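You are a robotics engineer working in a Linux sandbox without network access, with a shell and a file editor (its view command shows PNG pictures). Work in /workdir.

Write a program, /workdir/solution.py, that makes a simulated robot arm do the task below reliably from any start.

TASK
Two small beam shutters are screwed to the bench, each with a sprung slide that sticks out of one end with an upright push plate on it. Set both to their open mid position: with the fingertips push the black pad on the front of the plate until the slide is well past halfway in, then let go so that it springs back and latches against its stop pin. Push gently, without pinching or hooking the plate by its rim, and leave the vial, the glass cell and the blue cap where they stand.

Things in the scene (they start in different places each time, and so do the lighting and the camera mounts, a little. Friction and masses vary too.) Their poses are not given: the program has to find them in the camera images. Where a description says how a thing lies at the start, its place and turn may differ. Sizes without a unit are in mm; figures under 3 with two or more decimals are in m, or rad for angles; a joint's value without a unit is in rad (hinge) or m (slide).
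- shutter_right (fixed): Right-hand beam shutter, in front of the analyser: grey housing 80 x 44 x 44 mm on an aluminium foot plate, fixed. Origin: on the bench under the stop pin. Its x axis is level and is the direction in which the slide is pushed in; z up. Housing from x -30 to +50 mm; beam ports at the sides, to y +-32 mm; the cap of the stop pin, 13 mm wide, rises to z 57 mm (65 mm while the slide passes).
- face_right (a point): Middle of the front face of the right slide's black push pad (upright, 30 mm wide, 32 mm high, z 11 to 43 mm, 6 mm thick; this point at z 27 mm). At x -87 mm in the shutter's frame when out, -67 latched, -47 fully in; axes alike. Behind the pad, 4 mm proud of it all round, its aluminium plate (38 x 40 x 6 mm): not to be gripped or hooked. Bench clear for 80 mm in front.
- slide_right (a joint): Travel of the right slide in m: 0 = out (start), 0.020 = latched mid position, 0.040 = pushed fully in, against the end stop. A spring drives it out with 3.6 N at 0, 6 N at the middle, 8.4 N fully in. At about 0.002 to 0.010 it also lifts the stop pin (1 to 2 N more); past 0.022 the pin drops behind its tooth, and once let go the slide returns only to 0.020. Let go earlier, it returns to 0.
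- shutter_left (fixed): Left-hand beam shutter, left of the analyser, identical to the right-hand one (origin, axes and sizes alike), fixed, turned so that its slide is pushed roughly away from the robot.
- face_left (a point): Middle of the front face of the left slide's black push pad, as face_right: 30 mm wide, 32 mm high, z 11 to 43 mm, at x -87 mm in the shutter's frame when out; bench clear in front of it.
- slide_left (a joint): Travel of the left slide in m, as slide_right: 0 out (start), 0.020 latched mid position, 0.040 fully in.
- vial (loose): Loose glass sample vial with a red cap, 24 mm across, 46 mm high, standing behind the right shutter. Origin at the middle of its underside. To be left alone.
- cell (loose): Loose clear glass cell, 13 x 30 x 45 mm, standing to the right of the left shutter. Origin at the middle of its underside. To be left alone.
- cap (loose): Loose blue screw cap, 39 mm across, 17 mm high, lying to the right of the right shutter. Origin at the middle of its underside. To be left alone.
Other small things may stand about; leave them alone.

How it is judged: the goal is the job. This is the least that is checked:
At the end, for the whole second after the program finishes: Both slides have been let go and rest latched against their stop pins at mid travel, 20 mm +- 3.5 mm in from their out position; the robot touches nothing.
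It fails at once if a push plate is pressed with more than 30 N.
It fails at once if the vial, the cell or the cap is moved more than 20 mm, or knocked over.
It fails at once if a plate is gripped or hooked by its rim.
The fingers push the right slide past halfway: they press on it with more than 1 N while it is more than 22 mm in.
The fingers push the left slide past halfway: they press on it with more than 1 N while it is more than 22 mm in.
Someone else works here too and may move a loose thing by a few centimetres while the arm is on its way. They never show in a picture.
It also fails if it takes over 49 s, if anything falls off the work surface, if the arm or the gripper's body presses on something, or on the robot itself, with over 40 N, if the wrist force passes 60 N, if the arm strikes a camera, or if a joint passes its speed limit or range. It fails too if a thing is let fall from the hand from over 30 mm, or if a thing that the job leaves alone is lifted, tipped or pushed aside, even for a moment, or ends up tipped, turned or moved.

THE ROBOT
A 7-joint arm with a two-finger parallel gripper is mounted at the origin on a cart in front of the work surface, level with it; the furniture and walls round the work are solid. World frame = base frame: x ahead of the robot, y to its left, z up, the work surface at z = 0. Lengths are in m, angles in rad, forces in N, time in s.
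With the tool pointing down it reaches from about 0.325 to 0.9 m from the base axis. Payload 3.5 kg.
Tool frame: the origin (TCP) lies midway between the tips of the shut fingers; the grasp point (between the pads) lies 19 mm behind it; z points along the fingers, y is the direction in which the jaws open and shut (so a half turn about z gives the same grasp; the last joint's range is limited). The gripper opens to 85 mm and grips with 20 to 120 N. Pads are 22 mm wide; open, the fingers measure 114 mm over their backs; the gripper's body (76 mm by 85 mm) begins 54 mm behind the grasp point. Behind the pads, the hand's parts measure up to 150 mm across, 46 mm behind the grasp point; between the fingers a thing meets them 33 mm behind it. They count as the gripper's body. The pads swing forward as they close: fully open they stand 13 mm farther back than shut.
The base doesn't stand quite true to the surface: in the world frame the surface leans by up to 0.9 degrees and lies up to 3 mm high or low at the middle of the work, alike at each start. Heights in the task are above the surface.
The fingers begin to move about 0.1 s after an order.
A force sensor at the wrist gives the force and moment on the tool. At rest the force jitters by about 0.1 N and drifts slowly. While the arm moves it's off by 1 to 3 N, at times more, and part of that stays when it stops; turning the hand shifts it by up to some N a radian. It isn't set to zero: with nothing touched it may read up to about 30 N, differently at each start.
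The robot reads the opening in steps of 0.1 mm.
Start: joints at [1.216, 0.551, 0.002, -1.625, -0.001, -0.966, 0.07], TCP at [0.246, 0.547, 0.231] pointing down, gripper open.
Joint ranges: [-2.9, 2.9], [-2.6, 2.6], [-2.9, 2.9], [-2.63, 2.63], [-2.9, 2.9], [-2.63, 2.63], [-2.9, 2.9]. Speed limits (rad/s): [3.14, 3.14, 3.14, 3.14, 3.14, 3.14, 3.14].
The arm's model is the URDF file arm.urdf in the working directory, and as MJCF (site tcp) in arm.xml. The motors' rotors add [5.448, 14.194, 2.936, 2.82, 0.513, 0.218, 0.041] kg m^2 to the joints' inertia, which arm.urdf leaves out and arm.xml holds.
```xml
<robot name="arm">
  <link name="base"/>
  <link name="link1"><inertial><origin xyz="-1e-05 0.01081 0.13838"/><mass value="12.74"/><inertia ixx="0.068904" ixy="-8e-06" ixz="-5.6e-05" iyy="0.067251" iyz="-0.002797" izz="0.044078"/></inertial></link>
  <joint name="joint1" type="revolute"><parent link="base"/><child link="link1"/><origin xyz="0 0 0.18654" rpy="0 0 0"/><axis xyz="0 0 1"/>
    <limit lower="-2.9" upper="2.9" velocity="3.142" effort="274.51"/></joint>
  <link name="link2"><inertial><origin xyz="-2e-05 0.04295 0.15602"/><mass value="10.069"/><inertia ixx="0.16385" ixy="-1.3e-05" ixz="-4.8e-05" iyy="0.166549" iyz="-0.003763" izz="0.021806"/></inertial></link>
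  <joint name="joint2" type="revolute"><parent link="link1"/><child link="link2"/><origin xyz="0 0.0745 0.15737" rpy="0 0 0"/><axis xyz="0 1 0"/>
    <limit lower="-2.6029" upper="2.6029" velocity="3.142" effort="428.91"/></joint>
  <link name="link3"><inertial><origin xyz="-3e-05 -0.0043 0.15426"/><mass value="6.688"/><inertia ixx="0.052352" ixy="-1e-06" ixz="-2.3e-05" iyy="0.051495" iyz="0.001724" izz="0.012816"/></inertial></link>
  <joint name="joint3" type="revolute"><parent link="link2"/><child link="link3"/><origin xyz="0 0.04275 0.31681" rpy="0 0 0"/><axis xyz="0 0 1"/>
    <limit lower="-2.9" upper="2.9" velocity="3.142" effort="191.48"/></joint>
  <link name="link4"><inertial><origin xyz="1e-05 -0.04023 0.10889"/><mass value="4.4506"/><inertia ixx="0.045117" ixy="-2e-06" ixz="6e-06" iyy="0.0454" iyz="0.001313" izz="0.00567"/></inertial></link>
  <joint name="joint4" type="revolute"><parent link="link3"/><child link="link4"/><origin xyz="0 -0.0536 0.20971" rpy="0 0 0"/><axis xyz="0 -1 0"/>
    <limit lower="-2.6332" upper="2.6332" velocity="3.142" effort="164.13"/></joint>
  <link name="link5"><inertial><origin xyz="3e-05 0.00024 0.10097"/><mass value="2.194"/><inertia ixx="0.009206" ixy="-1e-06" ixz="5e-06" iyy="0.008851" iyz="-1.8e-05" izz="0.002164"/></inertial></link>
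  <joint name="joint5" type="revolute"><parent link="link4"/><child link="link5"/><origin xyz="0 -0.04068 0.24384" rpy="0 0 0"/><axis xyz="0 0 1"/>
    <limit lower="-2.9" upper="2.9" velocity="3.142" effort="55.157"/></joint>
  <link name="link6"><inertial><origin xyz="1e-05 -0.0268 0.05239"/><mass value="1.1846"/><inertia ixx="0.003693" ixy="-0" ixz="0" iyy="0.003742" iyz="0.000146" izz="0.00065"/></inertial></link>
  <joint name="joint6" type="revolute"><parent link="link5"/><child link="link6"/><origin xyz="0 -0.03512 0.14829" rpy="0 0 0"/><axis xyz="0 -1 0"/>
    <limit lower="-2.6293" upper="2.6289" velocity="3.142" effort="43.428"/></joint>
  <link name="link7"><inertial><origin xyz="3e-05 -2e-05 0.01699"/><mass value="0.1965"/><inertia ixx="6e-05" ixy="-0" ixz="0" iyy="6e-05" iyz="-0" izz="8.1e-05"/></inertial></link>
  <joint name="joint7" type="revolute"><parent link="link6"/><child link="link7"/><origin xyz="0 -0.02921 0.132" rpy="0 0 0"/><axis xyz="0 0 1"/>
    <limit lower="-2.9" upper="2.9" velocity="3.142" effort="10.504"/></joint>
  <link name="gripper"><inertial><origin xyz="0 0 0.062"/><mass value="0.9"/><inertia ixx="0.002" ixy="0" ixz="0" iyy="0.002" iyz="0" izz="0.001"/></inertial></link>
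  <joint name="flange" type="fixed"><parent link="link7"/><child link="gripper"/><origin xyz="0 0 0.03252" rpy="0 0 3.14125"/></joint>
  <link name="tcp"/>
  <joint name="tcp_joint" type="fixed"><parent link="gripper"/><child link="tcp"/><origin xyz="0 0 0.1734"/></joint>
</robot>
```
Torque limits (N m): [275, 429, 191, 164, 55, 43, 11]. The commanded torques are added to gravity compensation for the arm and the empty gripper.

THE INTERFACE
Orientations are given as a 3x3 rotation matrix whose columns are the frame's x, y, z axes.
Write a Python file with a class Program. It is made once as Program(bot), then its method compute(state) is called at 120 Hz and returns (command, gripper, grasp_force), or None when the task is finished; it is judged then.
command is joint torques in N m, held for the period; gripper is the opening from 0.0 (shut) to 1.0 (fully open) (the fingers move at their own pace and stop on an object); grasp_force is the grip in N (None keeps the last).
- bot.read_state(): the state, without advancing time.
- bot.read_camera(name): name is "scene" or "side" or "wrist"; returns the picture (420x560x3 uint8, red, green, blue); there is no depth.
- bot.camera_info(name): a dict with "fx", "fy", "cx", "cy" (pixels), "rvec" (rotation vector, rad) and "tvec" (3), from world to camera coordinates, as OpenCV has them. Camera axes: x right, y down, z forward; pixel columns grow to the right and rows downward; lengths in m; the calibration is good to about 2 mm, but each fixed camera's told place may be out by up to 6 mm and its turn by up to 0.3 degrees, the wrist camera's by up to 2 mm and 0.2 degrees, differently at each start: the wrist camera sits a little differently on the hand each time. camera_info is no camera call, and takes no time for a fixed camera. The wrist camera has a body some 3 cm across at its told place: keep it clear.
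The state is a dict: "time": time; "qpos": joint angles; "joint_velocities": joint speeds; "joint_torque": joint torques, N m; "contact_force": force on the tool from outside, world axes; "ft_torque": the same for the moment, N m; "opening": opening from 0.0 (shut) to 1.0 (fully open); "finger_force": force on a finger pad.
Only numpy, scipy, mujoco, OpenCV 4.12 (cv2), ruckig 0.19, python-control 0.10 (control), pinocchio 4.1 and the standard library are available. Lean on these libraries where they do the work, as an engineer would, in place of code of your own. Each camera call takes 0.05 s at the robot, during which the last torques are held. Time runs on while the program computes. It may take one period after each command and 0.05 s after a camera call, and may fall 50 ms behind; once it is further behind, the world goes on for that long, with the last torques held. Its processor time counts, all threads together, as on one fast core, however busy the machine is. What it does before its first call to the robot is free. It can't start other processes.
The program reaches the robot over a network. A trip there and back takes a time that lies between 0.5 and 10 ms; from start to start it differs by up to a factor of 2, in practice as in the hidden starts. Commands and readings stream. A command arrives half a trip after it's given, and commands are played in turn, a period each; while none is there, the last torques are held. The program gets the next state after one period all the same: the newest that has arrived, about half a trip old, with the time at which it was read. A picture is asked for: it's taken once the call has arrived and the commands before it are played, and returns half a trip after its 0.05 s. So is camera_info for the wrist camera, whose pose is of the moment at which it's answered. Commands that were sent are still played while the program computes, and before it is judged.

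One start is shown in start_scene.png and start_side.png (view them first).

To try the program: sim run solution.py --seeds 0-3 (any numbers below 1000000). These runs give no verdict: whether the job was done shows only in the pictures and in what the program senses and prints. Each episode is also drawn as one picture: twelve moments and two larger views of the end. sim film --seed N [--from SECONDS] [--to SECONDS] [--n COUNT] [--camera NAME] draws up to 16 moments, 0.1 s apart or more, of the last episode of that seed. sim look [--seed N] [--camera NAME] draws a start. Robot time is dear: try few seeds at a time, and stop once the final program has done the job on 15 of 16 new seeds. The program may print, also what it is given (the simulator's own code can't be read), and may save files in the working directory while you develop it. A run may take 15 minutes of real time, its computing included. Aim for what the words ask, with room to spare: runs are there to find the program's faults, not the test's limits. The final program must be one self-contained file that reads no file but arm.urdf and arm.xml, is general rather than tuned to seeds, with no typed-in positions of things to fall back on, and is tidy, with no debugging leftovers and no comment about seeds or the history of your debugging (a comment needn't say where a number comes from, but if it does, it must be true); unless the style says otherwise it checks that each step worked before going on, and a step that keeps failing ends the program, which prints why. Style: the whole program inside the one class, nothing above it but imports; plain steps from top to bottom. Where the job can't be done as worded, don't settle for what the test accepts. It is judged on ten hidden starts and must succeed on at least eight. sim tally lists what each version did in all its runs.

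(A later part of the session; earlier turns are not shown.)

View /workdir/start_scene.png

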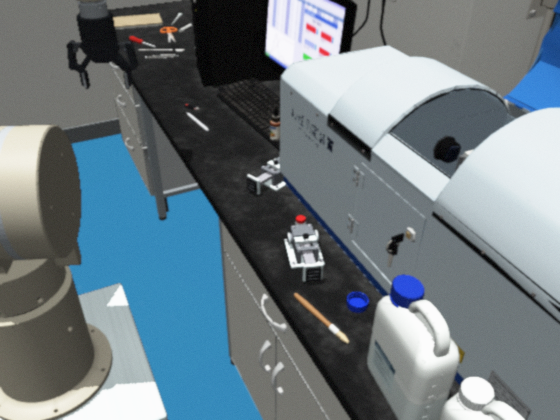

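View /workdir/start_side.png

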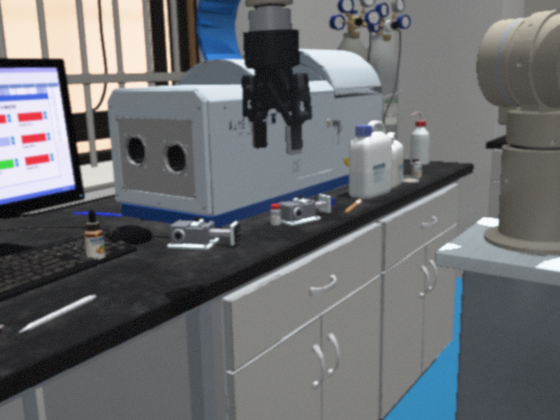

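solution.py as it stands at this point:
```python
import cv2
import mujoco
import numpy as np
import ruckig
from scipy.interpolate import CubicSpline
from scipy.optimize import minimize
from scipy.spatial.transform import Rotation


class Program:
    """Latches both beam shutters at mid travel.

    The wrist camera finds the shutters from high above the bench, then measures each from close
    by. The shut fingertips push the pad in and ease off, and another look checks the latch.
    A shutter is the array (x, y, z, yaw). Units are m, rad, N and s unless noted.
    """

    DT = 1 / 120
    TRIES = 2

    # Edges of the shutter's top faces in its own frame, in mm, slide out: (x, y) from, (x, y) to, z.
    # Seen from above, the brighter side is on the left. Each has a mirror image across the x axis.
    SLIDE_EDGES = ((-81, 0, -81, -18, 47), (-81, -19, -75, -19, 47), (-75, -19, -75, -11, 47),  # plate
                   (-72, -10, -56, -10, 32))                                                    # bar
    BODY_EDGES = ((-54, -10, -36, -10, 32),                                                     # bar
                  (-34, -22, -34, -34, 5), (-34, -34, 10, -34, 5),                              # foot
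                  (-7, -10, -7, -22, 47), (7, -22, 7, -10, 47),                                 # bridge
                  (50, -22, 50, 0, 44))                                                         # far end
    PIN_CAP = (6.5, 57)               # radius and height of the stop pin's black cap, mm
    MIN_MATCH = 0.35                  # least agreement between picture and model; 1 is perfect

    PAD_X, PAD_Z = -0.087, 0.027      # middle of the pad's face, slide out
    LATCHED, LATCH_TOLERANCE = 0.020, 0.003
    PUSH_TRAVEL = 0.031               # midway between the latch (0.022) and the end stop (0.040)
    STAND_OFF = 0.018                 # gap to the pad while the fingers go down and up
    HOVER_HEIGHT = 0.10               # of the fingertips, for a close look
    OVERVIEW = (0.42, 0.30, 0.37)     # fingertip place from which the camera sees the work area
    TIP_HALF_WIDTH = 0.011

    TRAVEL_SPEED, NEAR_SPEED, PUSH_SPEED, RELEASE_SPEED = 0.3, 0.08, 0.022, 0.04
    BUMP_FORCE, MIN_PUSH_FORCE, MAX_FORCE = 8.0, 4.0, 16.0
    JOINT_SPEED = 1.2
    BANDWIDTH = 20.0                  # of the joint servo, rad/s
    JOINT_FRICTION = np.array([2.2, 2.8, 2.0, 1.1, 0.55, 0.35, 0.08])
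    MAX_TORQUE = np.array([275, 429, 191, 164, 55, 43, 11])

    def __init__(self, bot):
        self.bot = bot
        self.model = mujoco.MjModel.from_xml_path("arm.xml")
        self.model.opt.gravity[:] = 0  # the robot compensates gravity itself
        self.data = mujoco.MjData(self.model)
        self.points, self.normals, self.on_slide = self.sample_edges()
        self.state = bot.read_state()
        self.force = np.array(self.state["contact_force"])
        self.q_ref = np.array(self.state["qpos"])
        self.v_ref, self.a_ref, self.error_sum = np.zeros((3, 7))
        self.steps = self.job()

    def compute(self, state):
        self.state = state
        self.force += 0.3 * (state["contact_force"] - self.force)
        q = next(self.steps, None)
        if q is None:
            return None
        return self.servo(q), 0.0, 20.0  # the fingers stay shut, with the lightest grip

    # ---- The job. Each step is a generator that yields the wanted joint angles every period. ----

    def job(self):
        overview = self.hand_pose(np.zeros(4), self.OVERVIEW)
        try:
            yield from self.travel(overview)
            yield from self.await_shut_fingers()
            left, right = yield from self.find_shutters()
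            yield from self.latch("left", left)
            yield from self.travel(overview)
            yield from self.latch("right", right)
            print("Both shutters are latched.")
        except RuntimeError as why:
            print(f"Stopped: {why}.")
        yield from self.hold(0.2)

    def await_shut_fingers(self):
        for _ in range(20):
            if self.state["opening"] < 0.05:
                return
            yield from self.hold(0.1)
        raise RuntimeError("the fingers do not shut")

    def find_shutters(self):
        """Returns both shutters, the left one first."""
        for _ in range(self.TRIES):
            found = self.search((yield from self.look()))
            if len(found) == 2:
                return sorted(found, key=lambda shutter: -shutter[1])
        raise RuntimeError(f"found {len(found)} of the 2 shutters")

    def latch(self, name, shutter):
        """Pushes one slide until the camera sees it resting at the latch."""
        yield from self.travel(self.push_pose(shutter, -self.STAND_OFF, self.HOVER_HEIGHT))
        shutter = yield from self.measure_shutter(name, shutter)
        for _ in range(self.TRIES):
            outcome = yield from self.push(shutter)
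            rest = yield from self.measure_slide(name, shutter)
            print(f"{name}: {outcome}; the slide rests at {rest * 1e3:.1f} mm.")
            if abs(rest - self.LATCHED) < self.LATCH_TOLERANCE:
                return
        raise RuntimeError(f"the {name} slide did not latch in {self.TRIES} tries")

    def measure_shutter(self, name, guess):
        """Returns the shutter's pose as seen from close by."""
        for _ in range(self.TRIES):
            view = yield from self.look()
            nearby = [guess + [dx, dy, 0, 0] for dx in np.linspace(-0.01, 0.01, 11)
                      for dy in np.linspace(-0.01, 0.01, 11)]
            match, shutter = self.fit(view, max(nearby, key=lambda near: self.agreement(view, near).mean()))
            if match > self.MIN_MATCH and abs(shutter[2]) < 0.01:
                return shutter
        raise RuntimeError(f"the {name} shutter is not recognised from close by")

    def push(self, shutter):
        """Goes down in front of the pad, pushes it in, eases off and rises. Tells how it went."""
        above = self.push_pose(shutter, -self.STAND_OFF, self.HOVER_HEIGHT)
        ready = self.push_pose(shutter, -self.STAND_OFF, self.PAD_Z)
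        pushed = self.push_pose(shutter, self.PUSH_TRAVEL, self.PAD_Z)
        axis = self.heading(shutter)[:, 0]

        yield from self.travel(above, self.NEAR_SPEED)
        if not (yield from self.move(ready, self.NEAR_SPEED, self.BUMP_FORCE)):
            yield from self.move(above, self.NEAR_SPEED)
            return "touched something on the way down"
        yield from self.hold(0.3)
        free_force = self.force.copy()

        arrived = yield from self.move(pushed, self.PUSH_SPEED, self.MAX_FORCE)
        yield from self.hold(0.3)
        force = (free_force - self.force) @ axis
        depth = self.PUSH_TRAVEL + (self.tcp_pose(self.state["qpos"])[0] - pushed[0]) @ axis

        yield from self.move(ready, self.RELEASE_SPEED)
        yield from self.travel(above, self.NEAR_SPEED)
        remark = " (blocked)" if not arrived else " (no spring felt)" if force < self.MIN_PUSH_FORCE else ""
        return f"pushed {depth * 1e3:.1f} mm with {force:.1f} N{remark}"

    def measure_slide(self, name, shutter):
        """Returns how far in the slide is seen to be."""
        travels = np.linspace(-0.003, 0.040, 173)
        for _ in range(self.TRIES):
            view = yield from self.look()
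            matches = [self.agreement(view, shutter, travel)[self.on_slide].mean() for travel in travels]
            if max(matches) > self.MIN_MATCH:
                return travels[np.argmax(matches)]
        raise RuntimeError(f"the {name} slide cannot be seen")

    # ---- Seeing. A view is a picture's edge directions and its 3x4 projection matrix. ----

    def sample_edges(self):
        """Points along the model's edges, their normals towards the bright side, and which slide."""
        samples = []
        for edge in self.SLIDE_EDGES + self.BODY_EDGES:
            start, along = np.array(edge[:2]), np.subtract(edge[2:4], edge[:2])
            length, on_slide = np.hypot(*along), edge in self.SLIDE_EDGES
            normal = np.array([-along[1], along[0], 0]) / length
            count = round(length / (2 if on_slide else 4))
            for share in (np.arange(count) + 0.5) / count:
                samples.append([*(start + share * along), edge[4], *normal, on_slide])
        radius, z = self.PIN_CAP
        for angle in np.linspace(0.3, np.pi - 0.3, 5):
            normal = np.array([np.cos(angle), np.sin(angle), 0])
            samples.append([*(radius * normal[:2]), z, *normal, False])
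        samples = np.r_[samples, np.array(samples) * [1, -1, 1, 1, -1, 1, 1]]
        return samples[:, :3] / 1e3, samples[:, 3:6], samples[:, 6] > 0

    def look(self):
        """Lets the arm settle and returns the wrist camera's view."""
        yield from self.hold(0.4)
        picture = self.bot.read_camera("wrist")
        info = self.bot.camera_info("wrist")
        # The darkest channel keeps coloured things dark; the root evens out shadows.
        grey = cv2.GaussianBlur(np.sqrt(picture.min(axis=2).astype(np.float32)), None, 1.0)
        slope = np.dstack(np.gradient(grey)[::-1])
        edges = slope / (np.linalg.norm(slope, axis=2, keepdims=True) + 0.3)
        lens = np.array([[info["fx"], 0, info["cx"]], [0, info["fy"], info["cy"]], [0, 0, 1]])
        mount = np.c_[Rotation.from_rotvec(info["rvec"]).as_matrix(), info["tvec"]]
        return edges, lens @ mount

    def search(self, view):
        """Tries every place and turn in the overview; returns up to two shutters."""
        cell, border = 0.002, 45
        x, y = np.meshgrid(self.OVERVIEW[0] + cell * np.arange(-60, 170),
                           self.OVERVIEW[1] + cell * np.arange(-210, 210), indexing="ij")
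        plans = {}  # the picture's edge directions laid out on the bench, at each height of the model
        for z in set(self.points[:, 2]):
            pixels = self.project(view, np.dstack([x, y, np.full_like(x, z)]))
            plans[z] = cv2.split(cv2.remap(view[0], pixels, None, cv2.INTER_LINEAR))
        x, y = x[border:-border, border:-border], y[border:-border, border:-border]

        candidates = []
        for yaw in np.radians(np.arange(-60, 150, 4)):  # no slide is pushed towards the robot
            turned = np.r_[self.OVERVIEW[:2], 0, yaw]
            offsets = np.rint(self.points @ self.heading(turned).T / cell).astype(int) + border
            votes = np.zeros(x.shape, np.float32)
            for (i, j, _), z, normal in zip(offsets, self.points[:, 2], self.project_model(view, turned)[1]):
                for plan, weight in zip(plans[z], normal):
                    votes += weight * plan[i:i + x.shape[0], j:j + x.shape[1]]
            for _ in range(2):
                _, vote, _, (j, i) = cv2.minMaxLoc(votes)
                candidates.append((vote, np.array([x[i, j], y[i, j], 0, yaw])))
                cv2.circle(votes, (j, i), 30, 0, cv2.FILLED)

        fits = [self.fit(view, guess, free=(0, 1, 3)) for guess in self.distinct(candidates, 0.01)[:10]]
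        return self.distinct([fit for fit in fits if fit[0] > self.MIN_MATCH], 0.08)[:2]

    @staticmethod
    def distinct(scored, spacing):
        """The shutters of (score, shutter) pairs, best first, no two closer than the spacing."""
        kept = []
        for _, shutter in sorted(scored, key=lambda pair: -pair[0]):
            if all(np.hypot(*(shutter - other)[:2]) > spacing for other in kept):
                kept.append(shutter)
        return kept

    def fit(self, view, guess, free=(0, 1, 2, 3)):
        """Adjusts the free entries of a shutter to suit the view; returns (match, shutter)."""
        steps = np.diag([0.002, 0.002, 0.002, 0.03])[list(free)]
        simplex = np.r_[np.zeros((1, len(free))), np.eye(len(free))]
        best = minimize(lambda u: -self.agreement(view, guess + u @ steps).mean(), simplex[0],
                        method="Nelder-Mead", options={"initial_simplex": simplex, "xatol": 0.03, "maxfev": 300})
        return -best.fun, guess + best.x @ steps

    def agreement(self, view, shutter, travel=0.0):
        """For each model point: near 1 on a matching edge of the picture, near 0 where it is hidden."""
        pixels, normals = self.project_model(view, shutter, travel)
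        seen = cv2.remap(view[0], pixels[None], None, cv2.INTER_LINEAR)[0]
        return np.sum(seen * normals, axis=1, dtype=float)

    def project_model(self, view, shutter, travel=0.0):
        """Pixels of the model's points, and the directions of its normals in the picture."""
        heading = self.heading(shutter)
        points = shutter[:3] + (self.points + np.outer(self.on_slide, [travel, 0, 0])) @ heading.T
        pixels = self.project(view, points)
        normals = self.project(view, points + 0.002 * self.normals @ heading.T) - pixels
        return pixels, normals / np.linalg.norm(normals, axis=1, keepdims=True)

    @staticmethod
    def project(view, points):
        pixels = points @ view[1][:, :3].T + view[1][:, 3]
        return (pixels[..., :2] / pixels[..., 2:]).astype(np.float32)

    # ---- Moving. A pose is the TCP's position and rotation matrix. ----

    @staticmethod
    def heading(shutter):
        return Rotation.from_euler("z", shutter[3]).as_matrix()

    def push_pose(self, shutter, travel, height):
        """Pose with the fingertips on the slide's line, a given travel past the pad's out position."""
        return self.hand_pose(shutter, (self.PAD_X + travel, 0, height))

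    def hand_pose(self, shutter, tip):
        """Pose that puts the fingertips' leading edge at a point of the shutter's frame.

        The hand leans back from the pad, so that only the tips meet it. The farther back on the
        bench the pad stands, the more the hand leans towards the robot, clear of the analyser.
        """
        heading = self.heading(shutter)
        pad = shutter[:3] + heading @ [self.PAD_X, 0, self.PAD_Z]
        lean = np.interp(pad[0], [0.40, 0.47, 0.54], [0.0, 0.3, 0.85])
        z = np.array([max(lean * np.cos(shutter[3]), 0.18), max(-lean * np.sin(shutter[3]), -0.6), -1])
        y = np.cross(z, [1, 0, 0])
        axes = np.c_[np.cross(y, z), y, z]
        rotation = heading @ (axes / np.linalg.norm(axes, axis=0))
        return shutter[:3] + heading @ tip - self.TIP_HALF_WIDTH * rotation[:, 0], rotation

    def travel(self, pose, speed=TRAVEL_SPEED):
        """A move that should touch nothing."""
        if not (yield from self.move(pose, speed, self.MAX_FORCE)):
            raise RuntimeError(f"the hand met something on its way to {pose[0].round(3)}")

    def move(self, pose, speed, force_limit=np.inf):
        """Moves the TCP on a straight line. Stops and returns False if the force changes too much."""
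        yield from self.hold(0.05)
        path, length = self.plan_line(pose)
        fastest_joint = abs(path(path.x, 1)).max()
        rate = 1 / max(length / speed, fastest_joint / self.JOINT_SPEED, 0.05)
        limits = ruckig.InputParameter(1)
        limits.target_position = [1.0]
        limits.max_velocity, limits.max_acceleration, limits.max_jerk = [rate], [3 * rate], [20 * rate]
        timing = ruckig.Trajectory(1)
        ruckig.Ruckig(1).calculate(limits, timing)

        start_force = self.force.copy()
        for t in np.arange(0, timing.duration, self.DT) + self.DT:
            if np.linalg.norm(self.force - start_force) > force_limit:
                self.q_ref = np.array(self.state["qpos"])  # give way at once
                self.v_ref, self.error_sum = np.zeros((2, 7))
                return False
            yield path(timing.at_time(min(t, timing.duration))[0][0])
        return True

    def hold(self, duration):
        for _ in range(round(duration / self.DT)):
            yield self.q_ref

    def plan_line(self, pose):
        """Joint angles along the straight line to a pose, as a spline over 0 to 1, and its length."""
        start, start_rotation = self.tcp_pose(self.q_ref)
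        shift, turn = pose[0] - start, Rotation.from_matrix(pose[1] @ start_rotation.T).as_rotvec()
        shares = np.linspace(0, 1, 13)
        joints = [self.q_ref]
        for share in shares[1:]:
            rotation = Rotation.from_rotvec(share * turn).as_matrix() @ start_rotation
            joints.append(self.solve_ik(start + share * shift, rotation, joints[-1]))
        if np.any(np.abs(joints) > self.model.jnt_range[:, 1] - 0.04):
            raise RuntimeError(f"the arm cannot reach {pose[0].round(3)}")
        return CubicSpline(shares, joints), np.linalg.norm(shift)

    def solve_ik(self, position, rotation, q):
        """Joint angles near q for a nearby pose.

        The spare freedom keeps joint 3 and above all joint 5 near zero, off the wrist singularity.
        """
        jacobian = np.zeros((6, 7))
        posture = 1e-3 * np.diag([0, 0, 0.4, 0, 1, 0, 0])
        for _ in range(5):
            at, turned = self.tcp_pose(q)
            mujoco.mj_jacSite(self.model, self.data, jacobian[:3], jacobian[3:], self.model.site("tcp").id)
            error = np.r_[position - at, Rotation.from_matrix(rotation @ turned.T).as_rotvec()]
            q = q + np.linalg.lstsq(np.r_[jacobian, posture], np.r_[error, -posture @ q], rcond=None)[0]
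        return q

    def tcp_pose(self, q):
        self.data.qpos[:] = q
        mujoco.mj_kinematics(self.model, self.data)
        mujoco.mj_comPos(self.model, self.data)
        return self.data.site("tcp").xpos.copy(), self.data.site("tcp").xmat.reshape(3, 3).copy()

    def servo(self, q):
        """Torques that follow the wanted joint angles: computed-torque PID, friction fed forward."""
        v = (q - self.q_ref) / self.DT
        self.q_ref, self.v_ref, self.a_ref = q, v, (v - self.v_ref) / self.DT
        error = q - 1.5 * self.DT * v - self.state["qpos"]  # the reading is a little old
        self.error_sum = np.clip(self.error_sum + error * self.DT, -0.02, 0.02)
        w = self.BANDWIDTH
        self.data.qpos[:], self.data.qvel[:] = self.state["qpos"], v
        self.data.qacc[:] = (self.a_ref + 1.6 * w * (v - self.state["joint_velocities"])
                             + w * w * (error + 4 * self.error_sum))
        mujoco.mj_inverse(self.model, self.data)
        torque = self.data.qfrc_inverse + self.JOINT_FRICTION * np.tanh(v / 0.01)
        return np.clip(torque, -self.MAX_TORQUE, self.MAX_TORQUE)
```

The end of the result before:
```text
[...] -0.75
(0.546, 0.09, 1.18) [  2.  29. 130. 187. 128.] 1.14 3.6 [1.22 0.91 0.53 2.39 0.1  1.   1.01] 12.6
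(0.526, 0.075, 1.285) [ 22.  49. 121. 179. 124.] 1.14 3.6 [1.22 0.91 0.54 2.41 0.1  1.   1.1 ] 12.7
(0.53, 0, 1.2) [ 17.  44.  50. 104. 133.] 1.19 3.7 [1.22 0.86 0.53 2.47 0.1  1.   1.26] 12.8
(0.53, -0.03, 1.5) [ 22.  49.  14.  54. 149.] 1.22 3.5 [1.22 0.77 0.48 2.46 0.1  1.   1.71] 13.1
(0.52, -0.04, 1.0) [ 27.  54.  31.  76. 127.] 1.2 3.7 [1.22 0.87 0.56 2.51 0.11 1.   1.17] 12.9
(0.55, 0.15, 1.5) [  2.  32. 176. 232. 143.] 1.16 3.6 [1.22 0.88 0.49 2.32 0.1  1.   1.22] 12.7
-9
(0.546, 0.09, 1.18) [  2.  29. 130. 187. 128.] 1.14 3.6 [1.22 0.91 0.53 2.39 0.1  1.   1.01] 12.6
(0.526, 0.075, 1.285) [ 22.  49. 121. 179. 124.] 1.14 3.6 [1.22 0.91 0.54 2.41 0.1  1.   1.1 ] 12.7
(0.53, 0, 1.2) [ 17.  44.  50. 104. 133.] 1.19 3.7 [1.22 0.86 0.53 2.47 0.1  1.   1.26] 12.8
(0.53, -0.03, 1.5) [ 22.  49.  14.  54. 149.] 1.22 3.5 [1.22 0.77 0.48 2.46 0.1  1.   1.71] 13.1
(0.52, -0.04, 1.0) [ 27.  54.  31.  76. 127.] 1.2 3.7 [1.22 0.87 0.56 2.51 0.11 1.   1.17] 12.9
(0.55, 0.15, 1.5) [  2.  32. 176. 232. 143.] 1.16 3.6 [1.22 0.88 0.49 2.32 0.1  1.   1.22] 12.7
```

```bash
cd /workdir; python - <<'E'
import sys;sys.path.insert(0,'dev')
import numpy as np, clear as C
src=open('solution.py').read()
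for cap in('-0.75','-9'):
    ns={};exec(src.replace("-0.6)",cap+")"),ns);C.Program=ns['Program'];print(cap)
    for px,py,yaw in[(.546,.09,1.18),(.526,.075,1.285),(.53,0,1.2),(.53,-.03,1.5),(.52,-.04,1.),(.54,-.04,1.2),(.55,.15,1.5)]:
        try: print((px,py,yaw),*C.run(np.array([px+.087*np.cos(yaw),py+.087*np.sin(yaw),0,yaw])))
        except RuntimeError as e: print(e)
E
```

```text
-0.75
(0.546, 0.09, 1.18) [  9.  38. 135. 198. 112.] 1.07 3.5 [1.22 1.05 0.63 2.41 0.1  1.   0.93] 12.7
(0.526, 0.075, 1.285) [ 29.  56. 125. 186. 110.] 1.1 3.6 [1.22 1.01 0.61 2.44 0.1  1.   1.05] 12.8
(0.53, 0, 1.2) [ 25.  52.  56. 114. 117.] 1.16 3.6 [1.22 0.94 0.61 2.5  0.11 1.   1.23] 12.9
(0.53, -0.03, 1.5) [ 32.  59.  20.  61. 130.] 1.21 3.5 [1.22 0.84 0.58 2.53 0.11 1.   1.73] 13.4
(0.52, -0.04, 1.0) [ 27.  54.  31.  76. 127.] 1.2 3.7 [1.22 0.87 0.56 2.51 0.11 1.   1.17] 12.9
(0.54, -0.04, 1.2) [ 16.  43.  14.  71. 124.] 1.2 3.7 [1.22 0.91 0.61 2.51 0.11 1.   1.39] 13.2
(0.55, 0.15, 1.5) [ 12.  42. 186. 236. 125.] 1.12 3.6 [1.22 0.98 0.59 2.36 0.1  1.   1.17] 12.9
-9
(0.546, 0.09, 1.18) [  9.  39. 136. 200. 109.] 1.05 3.5 [1.22 1.08 0.65 2.42 0.1  1.   0.91] 12.7
(0.526, 0.075, 1.285) [ 29.  56. 125. 186. 110.] 1.1 3.6 [1.22 1.01 0.61 2.44 0.1  1.   1.05] 12.8
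(0.53, 0, 1.2) [ 25.  52.  56. 114. 117.] 1.16 3.6 [1.22 0.94 0.61 2.5  0.11 1.   1.23] 12.9
(0.53, -0.03, 1.5) [ 33.  60.  21.  62. 128.] 1.21 3.5 [1.22 0.85 0.59 2.54 0.11 1.   1.73] 13.4
(0.52, -0.04, 1.0) [ 27.  54.  31.  76. 127.] 1.2 3.7 [1.22 0.87 0.56 2.51 0.11 1.   1.17] 12.9
(0.54, -0.04, 1.2) [ 16.  43.  16.  74. 119.] 1.2 3.7 [1.22 0.94 0.63 2.52 0.11 1.   1.38] 13.2
(0.55, 0.15, 1.5) [ 14.  46. 193. 239. 116.] 1.09 3.6 [1.22 1.06 0.64 2.38 0.1  1.   1.13] 13.0
```

```bash
cd /workdir; sed -i 's/max(-lean \* np.sin(shutter\[3\]), -0.6), -1\]/-lean * np.sin(shutter[3]), -1]/' solution.py; grep -n "lean \*" solution.py
(cat solution.py dev/wrap.txt; cat <<'E'
    plan=[.012,.052,.031,.031]
    def push(s,sh):
        s.PUSH_TRAVEL=s.plan.pop(0)
        return (yield from super().push(sh))
E
) > dev/p3.py; sim run dev/p3.py --seeds 256
```

```text
269:        z = np.array([max(lean * np.cos(shutter[3]), 0.18), -lean * np.sin(shutter[3]), -1])
seed 256: ran (36.73 s, 0.33 s of it while the program computed)
  peaks (forces smoothed over 0.04 s; joint_speed as a share of its limit): {'wrist_N': 17.47, 'joint_speed': 0.33}
  printed:
    found [([0.5676, 0.4381, 0.0, 0.3654], 0.76), ([0.5771, 0.1721, 0.0, 1.1954], 0.51)]
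    close match 0.63
    t=4.3 left [0.5674, 0.4384, -0.001, 0.3645]
    left: pushed 11.6 mm with 5.7 N; the slide rests at 0.0 mm.
    left: pushed 41.4 mm with 8.3 N (blocked); the slide rests at 19.8 mm.
    close match 0.49
    t=26.1 right [0.5786, 0.1701, -0.0019, 1.1845]
    right: pushed 31.0 mm with 7.4 N; the slide rests at 19.5 mm.
    Both shutters are latched.
    tag 746104
seed 256 drawn, picture: /workdir/pics/film_21_256.png
1 run
```

```bash
cd /workdir; sim run solution.py --seeds 5000-5007
```

```text
seed 5000: ran (28.09 s, 0.33 s of it while the program computed)
  peaks (forces smoothed over 0.04 s; joint_speed as a share of its limit): {'wrist_N': 9.09, 'joint_speed': 0.37}
  printed:
    left: pushed 30.9 mm with 7.1 N; the slide rests at 19.8 mm.
    right: pushed 31.1 mm with 7.4 N; the slide rests at 19.8 mm.
    Both shutters are latched.
seed 5001: ran (28.02 s, 0.33 s of it while the program computed)
  peaks (forces smoothed over 0.04 s; joint_speed as a share of its limit): {'wrist_N': 9.43, 'joint_speed': 0.38}
  printed:
    left: pushed 30.9 mm with 7.5 N; the slide rests at 19.8 mm.
    right: pushed 31.1 mm with 7.0 N; the slide rests at 19.8 mm.
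    Both shutters are latched.
seed 5002: ran (28.43 s, 0.31 s of it while the program computed)
  peaks (forces smoothed over 0.04 s; joint_speed as a share of its limit): {'wrist_N': 9.95, 'joint_speed': 0.38}
  printed:
    left: pushed 30.7 mm with 7.3 N; the slide rests at 20.0 mm.
    right: pushed 31.3 mm with 7.3 N; the slide rests at 19.8 mm.
    Both shutters are latched.
seed 5003: ran (28.31 s, 0.32 s of it while the program computed)
  peaks (forces smoothed over 0.04 s; joint_speed as a share of its limit): {'wrist_N': 9.19, 'joint_speed': 0.38}
  printed:
    left: pushed 30.9 mm with 6.7 N; the slide rests at 20.0 mm.
    right: pushed 31.1 mm with 7.0 N; the slide rests at 19.5 mm.
    Both shutters are latched.
seed 5004: ran (28.27 s, 0.24 s of it while the program computed)
  peaks (forces smoothed over 0.04 s; joint_speed as a share of its limit): {'wrist_N': 9.55, 'joint_speed': 0.38}
  printed:
    left: pushed 30.6 mm with 7.0 N; the slide rests at 19.8 mm.
    right: pushed 31.2 mm with 7.3 N; the slide rests at 19.5 mm.
    Both shutters are latched.
seed 5005: ran (28.12 s, 0.22 s of it while the program computed)
  peaks (forces smoothed over 0.04 s; joint_speed as a share of its limit): {'wrist_N': 10.63, 'joint_speed': 0.38}
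  printed:
    left: pushed 30.9 mm with 7.1 N; the slide rests at 19.8 mm.
    right: pushed 31.2 mm with 7.5 N; the slide rests at 19.5 mm.
    Both shutters are latched.
seed 5006: ran (27.95 s, 0.22 s of it while the program computed)
  peaks (forces smoothed over 0.04 s; joint_speed as a share of its limit): {'wrist_N': 9.32, 'joint_speed': 0.38}
  printed:
    left: pushed 30.8 mm with 6.8 N; the slide rests at 19.8 mm.
    right: pushed 31.1 mm with 7.1 N; the slide rests at 19.8 mm.
    Both shutters are latched.
seed 5007: ran (28.11 s, 0.24 s of it while the program computed)
  peaks (forces smoothed over 0.04 s; joint_speed as a share of its limit): {'wrist_N': 9.81, 'joint_speed': 0.35}
  printed:
    left: pushed 30.7 mm with 7.3 N; the slide rests at 19.5 mm.
    right: pushed 31.0 mm with 6.9 N; the slide rests at 19.8 mm.
    Both shutters are latched.
seed 5000 drawn, picture: /workdir/pics/film_29_5000.png
seed 5001 drawn, picture: /workdir/pics/film_29_5001.png
seed 5002 drawn, picture: /workdir/pics/film_29_5002.png
seed 5003 drawn, picture: /workdir/pics/film_29_5003.png
seed 5004 drawn, picture: /workdir/pics/film_29_5004.png
seed 5005 drawn, picture: /workdir/pics/film_29_5005.png
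seed 5006 drawn, picture: /workdir/pics/film_29_5006.png
seed 5007 drawn, picture: /workdir/pics/film_29_5007.png
8 run
```

```bash
cd /workdir; sim run solution.py --seeds 5008-5015; python - <<'E'
import cv2,glob,numpy as np
for name,rng in(('a',range(5000,5008)),('b',range(5008,5016))):
    rows=[]
    for s in rng:
        im=cv2.imread(glob.glob(f'pics/film_*_{s}.png')[0])
        c=lambda r,k:cv2.resize(im[r*225+65:r*225+185,k*300+105:k*300+215],(275,300),interpolation=cv2.INTER_CUBIC)
        o=np.hstack([c(0,0),c(2,3),cv2.resize(im[675+170:675+300,600+140:600+400],(400,200)).repeat(1,0).copy() if 0 else cv2.resize(im[675+140:675+320,600+150:600+390],(400,300),interpolation=cv2.INTER_CUBIC)])
        cv2.putText(o,str(s),(2,290),0,.6,(0,255,255),2);rows.append(o)
    cv2.imwrite(f'/tmp/{name}.png',np.vstack([np.hstack(rows[i:i+2]) for i in range(0,8,2)]))
E
```

View /tmp/a.png

View /tmp/b.png

```text
seed 5008: ran (28.7 s, 0.29 s of it while the program computed)
  peaks (forces smoothed over 0.04 s; joint_speed as a share of its limit): {'wrist_N': 8.77, 'joint_speed': 0.37}
  printed:
    left: pushed 30.9 mm with 6.8 N; the slide rests at 19.8 mm.
    right: pushed 31.1 mm with 7.1 N; the slide rests at 19.5 mm.
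    Both shutters are latched.
seed 5009: ran (28.08 s, 0.18 s of it while the program computed)
  peaks (forces smoothed over 0.04 s; joint_speed as a share of its limit): {'wrist_N': 10.18, 'joint_speed': 0.38}
  printed:
    left: pushed 30.8 mm with 7.5 N; the slide rests at 19.8 mm.
    right: pushed 31.2 mm with 7.4 N; the slide rests at 19.8 mm.
    Both shutters are latched.
seed 5010: ran (28.21 s, 0.32 s of it while the program computed)
  peaks (forces smoothed over 0.04 s; joint_speed as a share of its limit): {'wrist_N': 9.97, 'joint_speed': 0.38}
  printed:
    left: pushed 30.9 mm with 6.4 N; the slide rests at 19.8 mm.
    right: pushed 31.0 mm with 6.8 N; the slide rests at 19.8 mm.
    Both shutters are latched.
seed 5011: ran (27.83 s, 0.23 s of it while the program computed)
  peaks (forces smoothed over 0.04 s; joint_speed as a share of its limit): {'wrist_N': 9.58, 'joint_speed': 0.38}
  printed:
    left: pushed 30.8 mm with 7.3 N; the slide rests at 19.8 mm.
    right: pushed 31.1 mm with 7.3 N; the slide rests at 20.0 mm.
    Both shutters are latched.
seed 5012: ran (28.1 s, 0.2 s of it while the program computed)
  peaks (forces smoothed over 0.04 s; joint_speed as a share of its limit): {'wrist_N': 9.62, 'joint_speed': 0.38}
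  printed:
    left: pushed 30.9 mm with 6.9 N; the slide rests at 19.8 mm.
    right: pushed 31.1 mm with 6.9 N; the slide rests at 19.8 mm.
    Both shutters are latched.
seed 5013: ran (28.47 s, 0.22 s of it while the program computed)
  peaks (forces smoothed over 0.04 s; joint_speed as a share of its limit): {'wrist_N': 9.47, 'joint_speed': 0.38}
  printed:
    left: pushed 30.9 mm with 6.6 N; the slide rests at 19.8 mm.
    right: pushed 31.2 mm with 6.9 N; the slide rests at 19.5 mm.
    Both shutters are latched.
seed 5014: ran (28.27 s, 0.19 s of it while the program computed)
  peaks (forces smoothed over 0.04 s; joint_speed as a share of its limit): {'wrist_N': 9.78, 'joint_speed': 0.38}
  printed:
    left: pushed 30.9 mm with 7.1 N; the slide rests at 19.8 mm.
    right: pushed 31.1 mm with 7.3 N; the slide rests at 19.5 mm.
    Both shutters are latched.
seed 5015: ran (28.15 s, 0.22 s of it while the program computed)
  peaks (forces smoothed over 0.04 s; joint_speed as a share of its limit): {'wrist_N': 10.27, 'joint_speed': 0.38}
  printed:
    left: pushed 30.8 mm with 7.2 N; the slide rests at 19.8 mm.
    right: pushed 31.1 mm with 7.7 N; the slide rests at 19.8 mm.
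    Both shutters are latched.
seed 5008 drawn, picture: /workdir/pics/film_37_5008.png
seed 5009 drawn, picture: /workdir/pics/film_37_5009.png
seed 5010 drawn, picture: /workdir/pics/film_37_5010.png
seed 5011 drawn, picture: /workdir/pics/film_37_5011.png
seed 5012 drawn, picture: /workdir/pics/film_37_5012.png
seed 5013 drawn, picture: /workdir/pics/film_37_5013.png
seed 5014 drawn, picture: /workdir/pics/film_37_5014.png
seed 5015 drawn, picture: /workdir/pics/film_37_5015.png
8 run
```

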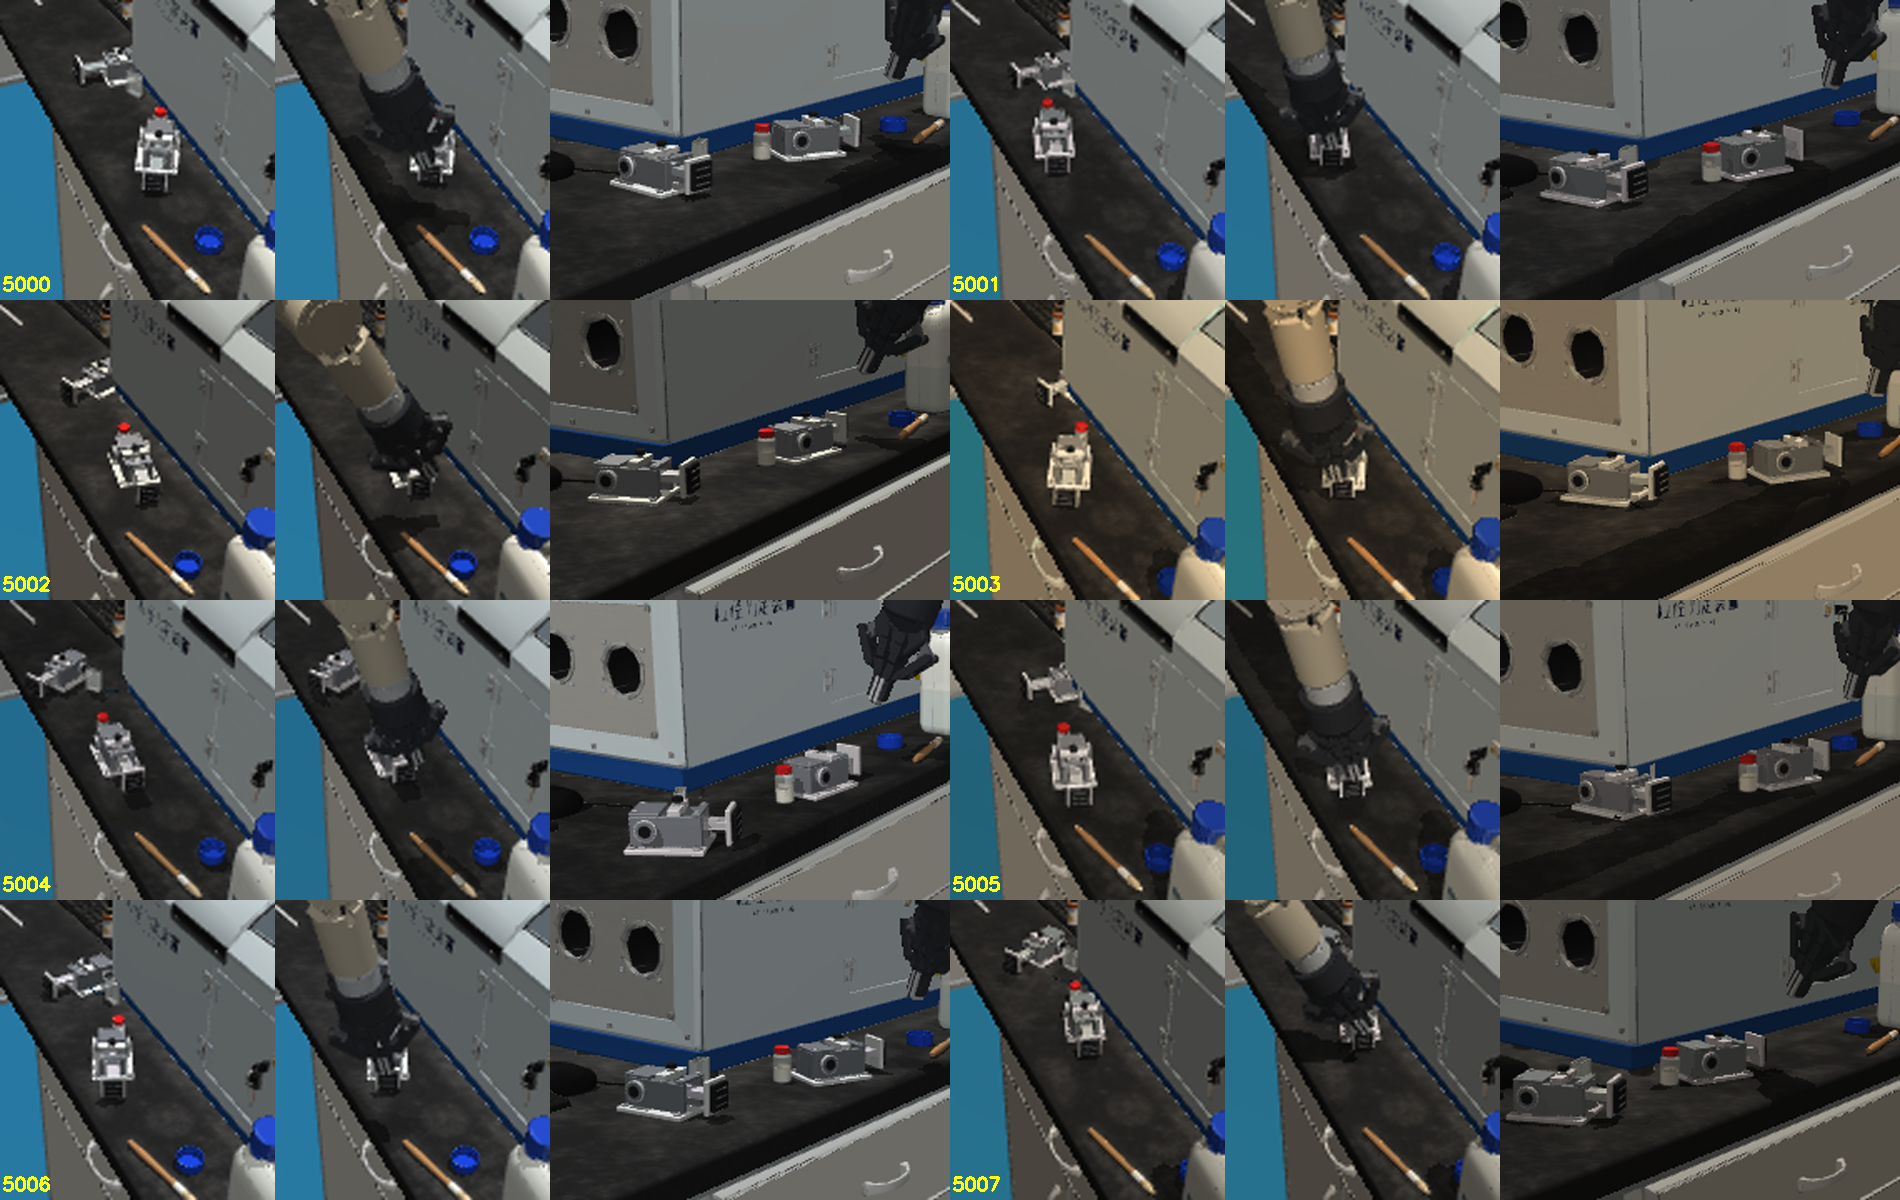

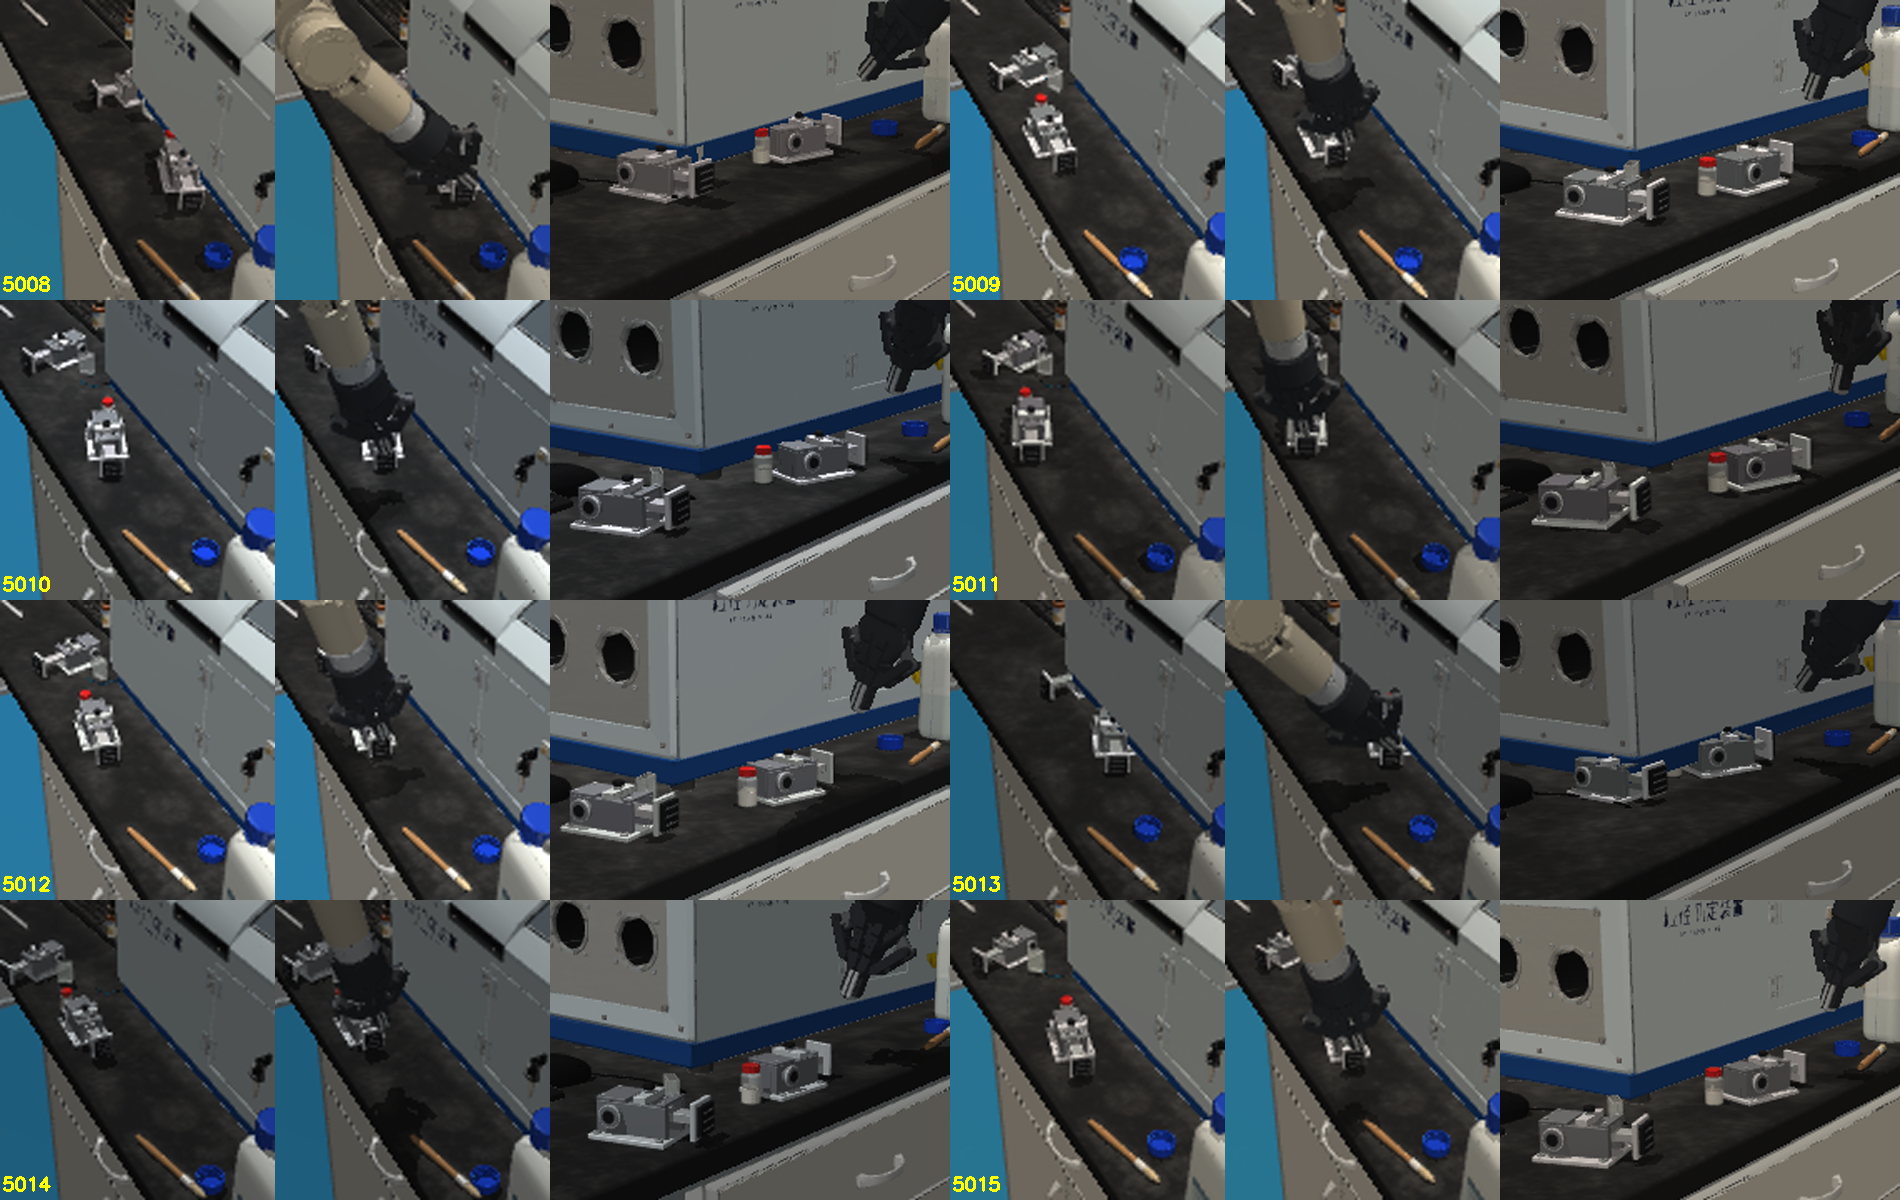

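```bash
cd /workdir; sim tally; sed -n 1,160p solution.py; rm -rf __pycache__
```

```text
version 1, dev/p0.py: 1 runs, on seeds 0; peak wrist force 1 N, highest fall 0 mm, largest shift of a thing to be left alone 0 mm
version 2, dev/p1.py: 1 runs, on seeds 0; peak wrist force 7 N, highest fall 0 mm, largest shift of a thing to be left alone 0 mm
version 3, dev/p1.py: 1 runs, on seeds 0; peak wrist force 2 N, highest fall 0 mm, largest shift of a thing to be left alone 0 mm
version 4, dev/p2.py: 2 runs, on seeds 1,16; peak wrist force 1 N, highest fall 0 mm, largest shift of a thing to be left alone 0 mm
version 5, dev/t.py: 2 runs, on seeds 0-1; peak wrist force 10 N, highest fall 0 mm, largest shift of a thing to be left alone 0 mm
version 6, solution.py: 4 runs, on seeds 100-103; peak wrist force 10 N, highest fall 0 mm, largest shift of a thing to be left alone 0 mm
version 7, dev/t.py: 7 runs, on seeds 222,239,242,256,275,287,296; peak wrist force 10 N, highest fall 0 mm, largest shift of a thing to be left alone 0 mm
version 8, dev/p2.py: 2 runs, on seeds 101,252; peak wrist force 1 N, highest fall 0 mm, largest shift of a thing to be left alone 0 mm
version 9, dev/p3.py: 1 runs, on seeds 256; peak wrist force 18 N, highest fall 0 mm, largest shift of a thing to be left alone 0 mm
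version 10, solution.py as it stands: 16 runs, on seeds 5000-5015; peak wrist force 11 N, highest fall 0 mm, largest shift of a thing to be left alone 0 mm
import cv2
import mujoco
import numpy as np
import ruckig
from scipy.interpolate import CubicSpline
from scipy.optimize import minimize
from scipy.spatial.transform import Rotation


class Program:
    """Latches both beam shutters at mid travel.

    The wrist camera finds the shutters from high above the bench, then measures each from close
    by. The shut fingertips push the pad in and ease off, and another look checks the latch.
    A shutter is the array (x, y, z, yaw). Units are m, rad, N and s unless noted.
    """

    DT = 1 / 120
    TRIES = 2

    # Edges of the shutter's top faces in its own frame, in mm, slide out: (x, y) from, (x, y) to, z.
    # Seen from above, the brighter side is on the left. Each has a mirror image across the x axis.
    SLIDE_EDGES = ((-81, 0, -81, -18, 47), (-81, -19, -75, -19, 47), (-75, -19, -75, -11, 47),  # plate
                   (-72, -10, -56, -10, 32))                                                    # bar
    BODY_EDGES = ((-54, -10, -36, -10, 32),                                                     # bar
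                  (-34, -22, -34, -34, 5), (-34, -34, 10, -34, 5),                              # foot
                  (-7, -10, -7, -22, 47), (7, -22, 7, -10, 47),                                 # bridge
                  (50, -22, 50, 0, 44))                                                         # far end
    PIN_CAP = (6.5, 57)               # radius and height of the stop pin's black cap, mm
    MIN_MATCH = 0.35                  # least agreement between picture and model; 1 is perfect

    PAD_X, PAD_Z = -0.087, 0.027      # middle of the pad's face, slide out
    LATCHED, LATCH_TOLERANCE = 0.020, 0.003
    PUSH_TRAVEL = 0.031               # midway between the latch (0.022) and the end stop (0.040)
    STAND_OFF = 0.018                 # gap to the pad while the fingers go down and up
    HOVER_HEIGHT = 0.10               # of the fingertips, for a close look
    OVERVIEW = (0.42, 0.30, 0.37)     # fingertip place from which the camera sees the work area
    TIP_HALF_WIDTH = 0.011

    TRAVEL_SPEED, NEAR_SPEED, PUSH_SPEED, RELEASE_SPEED = 0.3, 0.08, 0.022, 0.04
    BUMP_FORCE, MIN_PUSH_FORCE, MAX_FORCE = 8.0, 4.0, 16.0
    JOINT_SPEED = 1.2
    BANDWIDTH = 20.0                  # of the joint servo, rad/s
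    JOINT_FRICTION = np.array([2.2, 2.8, 2.0, 1.1, 0.55, 0.35, 0.08])
    MAX_TORQUE = np.array([275, 429, 191, 164, 55, 43, 11])

    def __init__(self, bot):
        self.bot = bot
        self.model = mujoco.MjModel.from_xml_path("arm.xml")
        self.model.opt.gravity[:] = 0  # the robot compensates gravity itself
        self.data = mujoco.MjData(self.model)
        self.points, self.normals, self.on_slide = self.sample_edges()
        self.state = bot.read_state()
        self.force = np.array(self.state["contact_force"])
        self.q_ref = np.array(self.state["qpos"])
        self.v_ref, self.a_ref, self.error_sum = np.zeros((3, 7))
        self.steps = self.job()

    def compute(self, state):
        self.state = state
        self.force += 0.3 * (state["contact_force"] - self.force)
        q = next(self.steps, None)
        if q is None:
            return None
        return self.servo(q), 0.0, 20.0  # the fingers stay shut, with the lightest grip

    # ---- The job. Each step is a generator that yields the wanted joint angles every period. ----

    def job(self):
        overview = self.hand_pose(np.zeros(4), self.OVERVIEW)
        try:
            yield from self.travel(overview)
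            yield from self.await_shut_fingers()
            left, right = yield from self.find_shutters()
            yield from self.latch("left", left)
            yield from self.travel(overview)
            yield from self.latch("right", right)
            print("Both shutters are latched.")
        except RuntimeError as why:
            print(f"Stopped: {why}.")
        yield from self.hold(0.2)

    def await_shut_fingers(self):
        for _ in range(20):
            if self.state["opening"] < 0.05:
                return
            yield from self.hold(0.1)
        raise RuntimeError("the fingers do not shut")

    def find_shutters(self):
        """Returns both shutters, the left one first."""
        for _ in range(self.TRIES):
            found = self.search((yield from self.look()))
            if len(found) == 2:
                return sorted(found, key=lambda shutter: -shutter[1])
        raise RuntimeError(f"found {len(found)} of the 2 shutters")

    def latch(self, name, shutter):
        """Pushes one slide until the camera sees it resting at the latch."""
        yield from self.travel(self.push_pose(shutter, -self.STAND_OFF, self.HOVER_HEIGHT))
        shutter = yield from self.measure_shutter(name, shutter)
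        for _ in range(self.TRIES):
            outcome = yield from self.push(shutter)
            rest = yield from self.measure_slide(name, shutter)
            print(f"{name}: {outcome}; the slide rests at {rest * 1e3:.1f} mm.")
            if abs(rest - self.LATCHED) < self.LATCH_TOLERANCE:
                return
        raise RuntimeError(f"the {name} slide did not latch in {self.TRIES} tries")

    def measure_shutter(self, name, guess):
        """Returns the shutter's pose as seen from close by."""
        for _ in range(self.TRIES):
            view = yield from self.look()
            nearby = [guess + [dx, dy, 0, 0] for dx in np.linspace(-0.01, 0.01, 11)
                      for dy in np.linspace(-0.01, 0.01, 11)]
            match, shutter = self.fit(view, max(nearby, key=lambda near: self.agreement(view, near).mean()))
            if match > self.MIN_MATCH and abs(shutter[2]) < 0.01:
                return shutter
        raise RuntimeError(f"the {name} shutter is not recognised from close by")

    def push(self, shutter):
        """Goes down in front of the pad, pushes it in, eases off and rises. Tells how it went."""
        above = self.push_pose(shutter, -self.STAND_OFF, self.HOVER_HEIGHT)
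        ready = self.push_pose(shutter, -self.STAND_OFF, self.PAD_Z)
        pushed = self.push_pose(shutter, self.PUSH_TRAVEL, self.PAD_Z)
        axis = self.heading(shutter)[:, 0]

        yield from self.travel(above, self.NEAR_SPEED)
        if not (yield from self.move(ready, self.NEAR_SPEED, self.BUMP_FORCE)):
            yield from self.move(above, self.NEAR_SPEED)
            return "touched something on the way down"
        yield from self.hold(0.3)
        free_force = self.force.copy()

        arrived = yield from self.move(pushed, self.PUSH_SPEED, self.MAX_FORCE)
        yield from self.hold(0.3)
        force = (free_force - self.force) @ axis
        depth = self.PUSH_TRAVEL + (self.tcp_pose(self.state["qpos"])[0] - pushed[0]) @ axis

        yield from self.move(ready, self.RELEASE_SPEED)
        yield from self.travel(above, self.NEAR_SPEED)
        remark = " (blocked)" if not arrived else " (no spring felt)" if force < self.MIN_PUSH_FORCE else ""
        return f"pushed {depth * 1e3:.1f} mm with {force:.1f} N{remark}"

    def measure_slide(self, name, shutter):
        """Returns how far in the slide is seen to be."""
        travels = np.linspace(-0.003, 0.040, 173)
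        for _ in range(self.TRIES):
            view = yield from self.look()
            matches = [self.agreement(view, shutter, travel)[self.on_slide].mean() for travel in travels]
            if max(matches) > self.MIN_MATCH:
                return travels[np.argmax(matches)]
        raise RuntimeError(f"the {name} slide cannot be seen")

    # ---- Seeing. A view is a picture's edge directions and its 3x4 projection matrix. ----

    def sample_edges(self):
        """Points along the model's edges, their normals towards the bright side, and which slide."""
        samples = []
        for edge in self.SLIDE_EDGES + self.BODY_EDGES:
```

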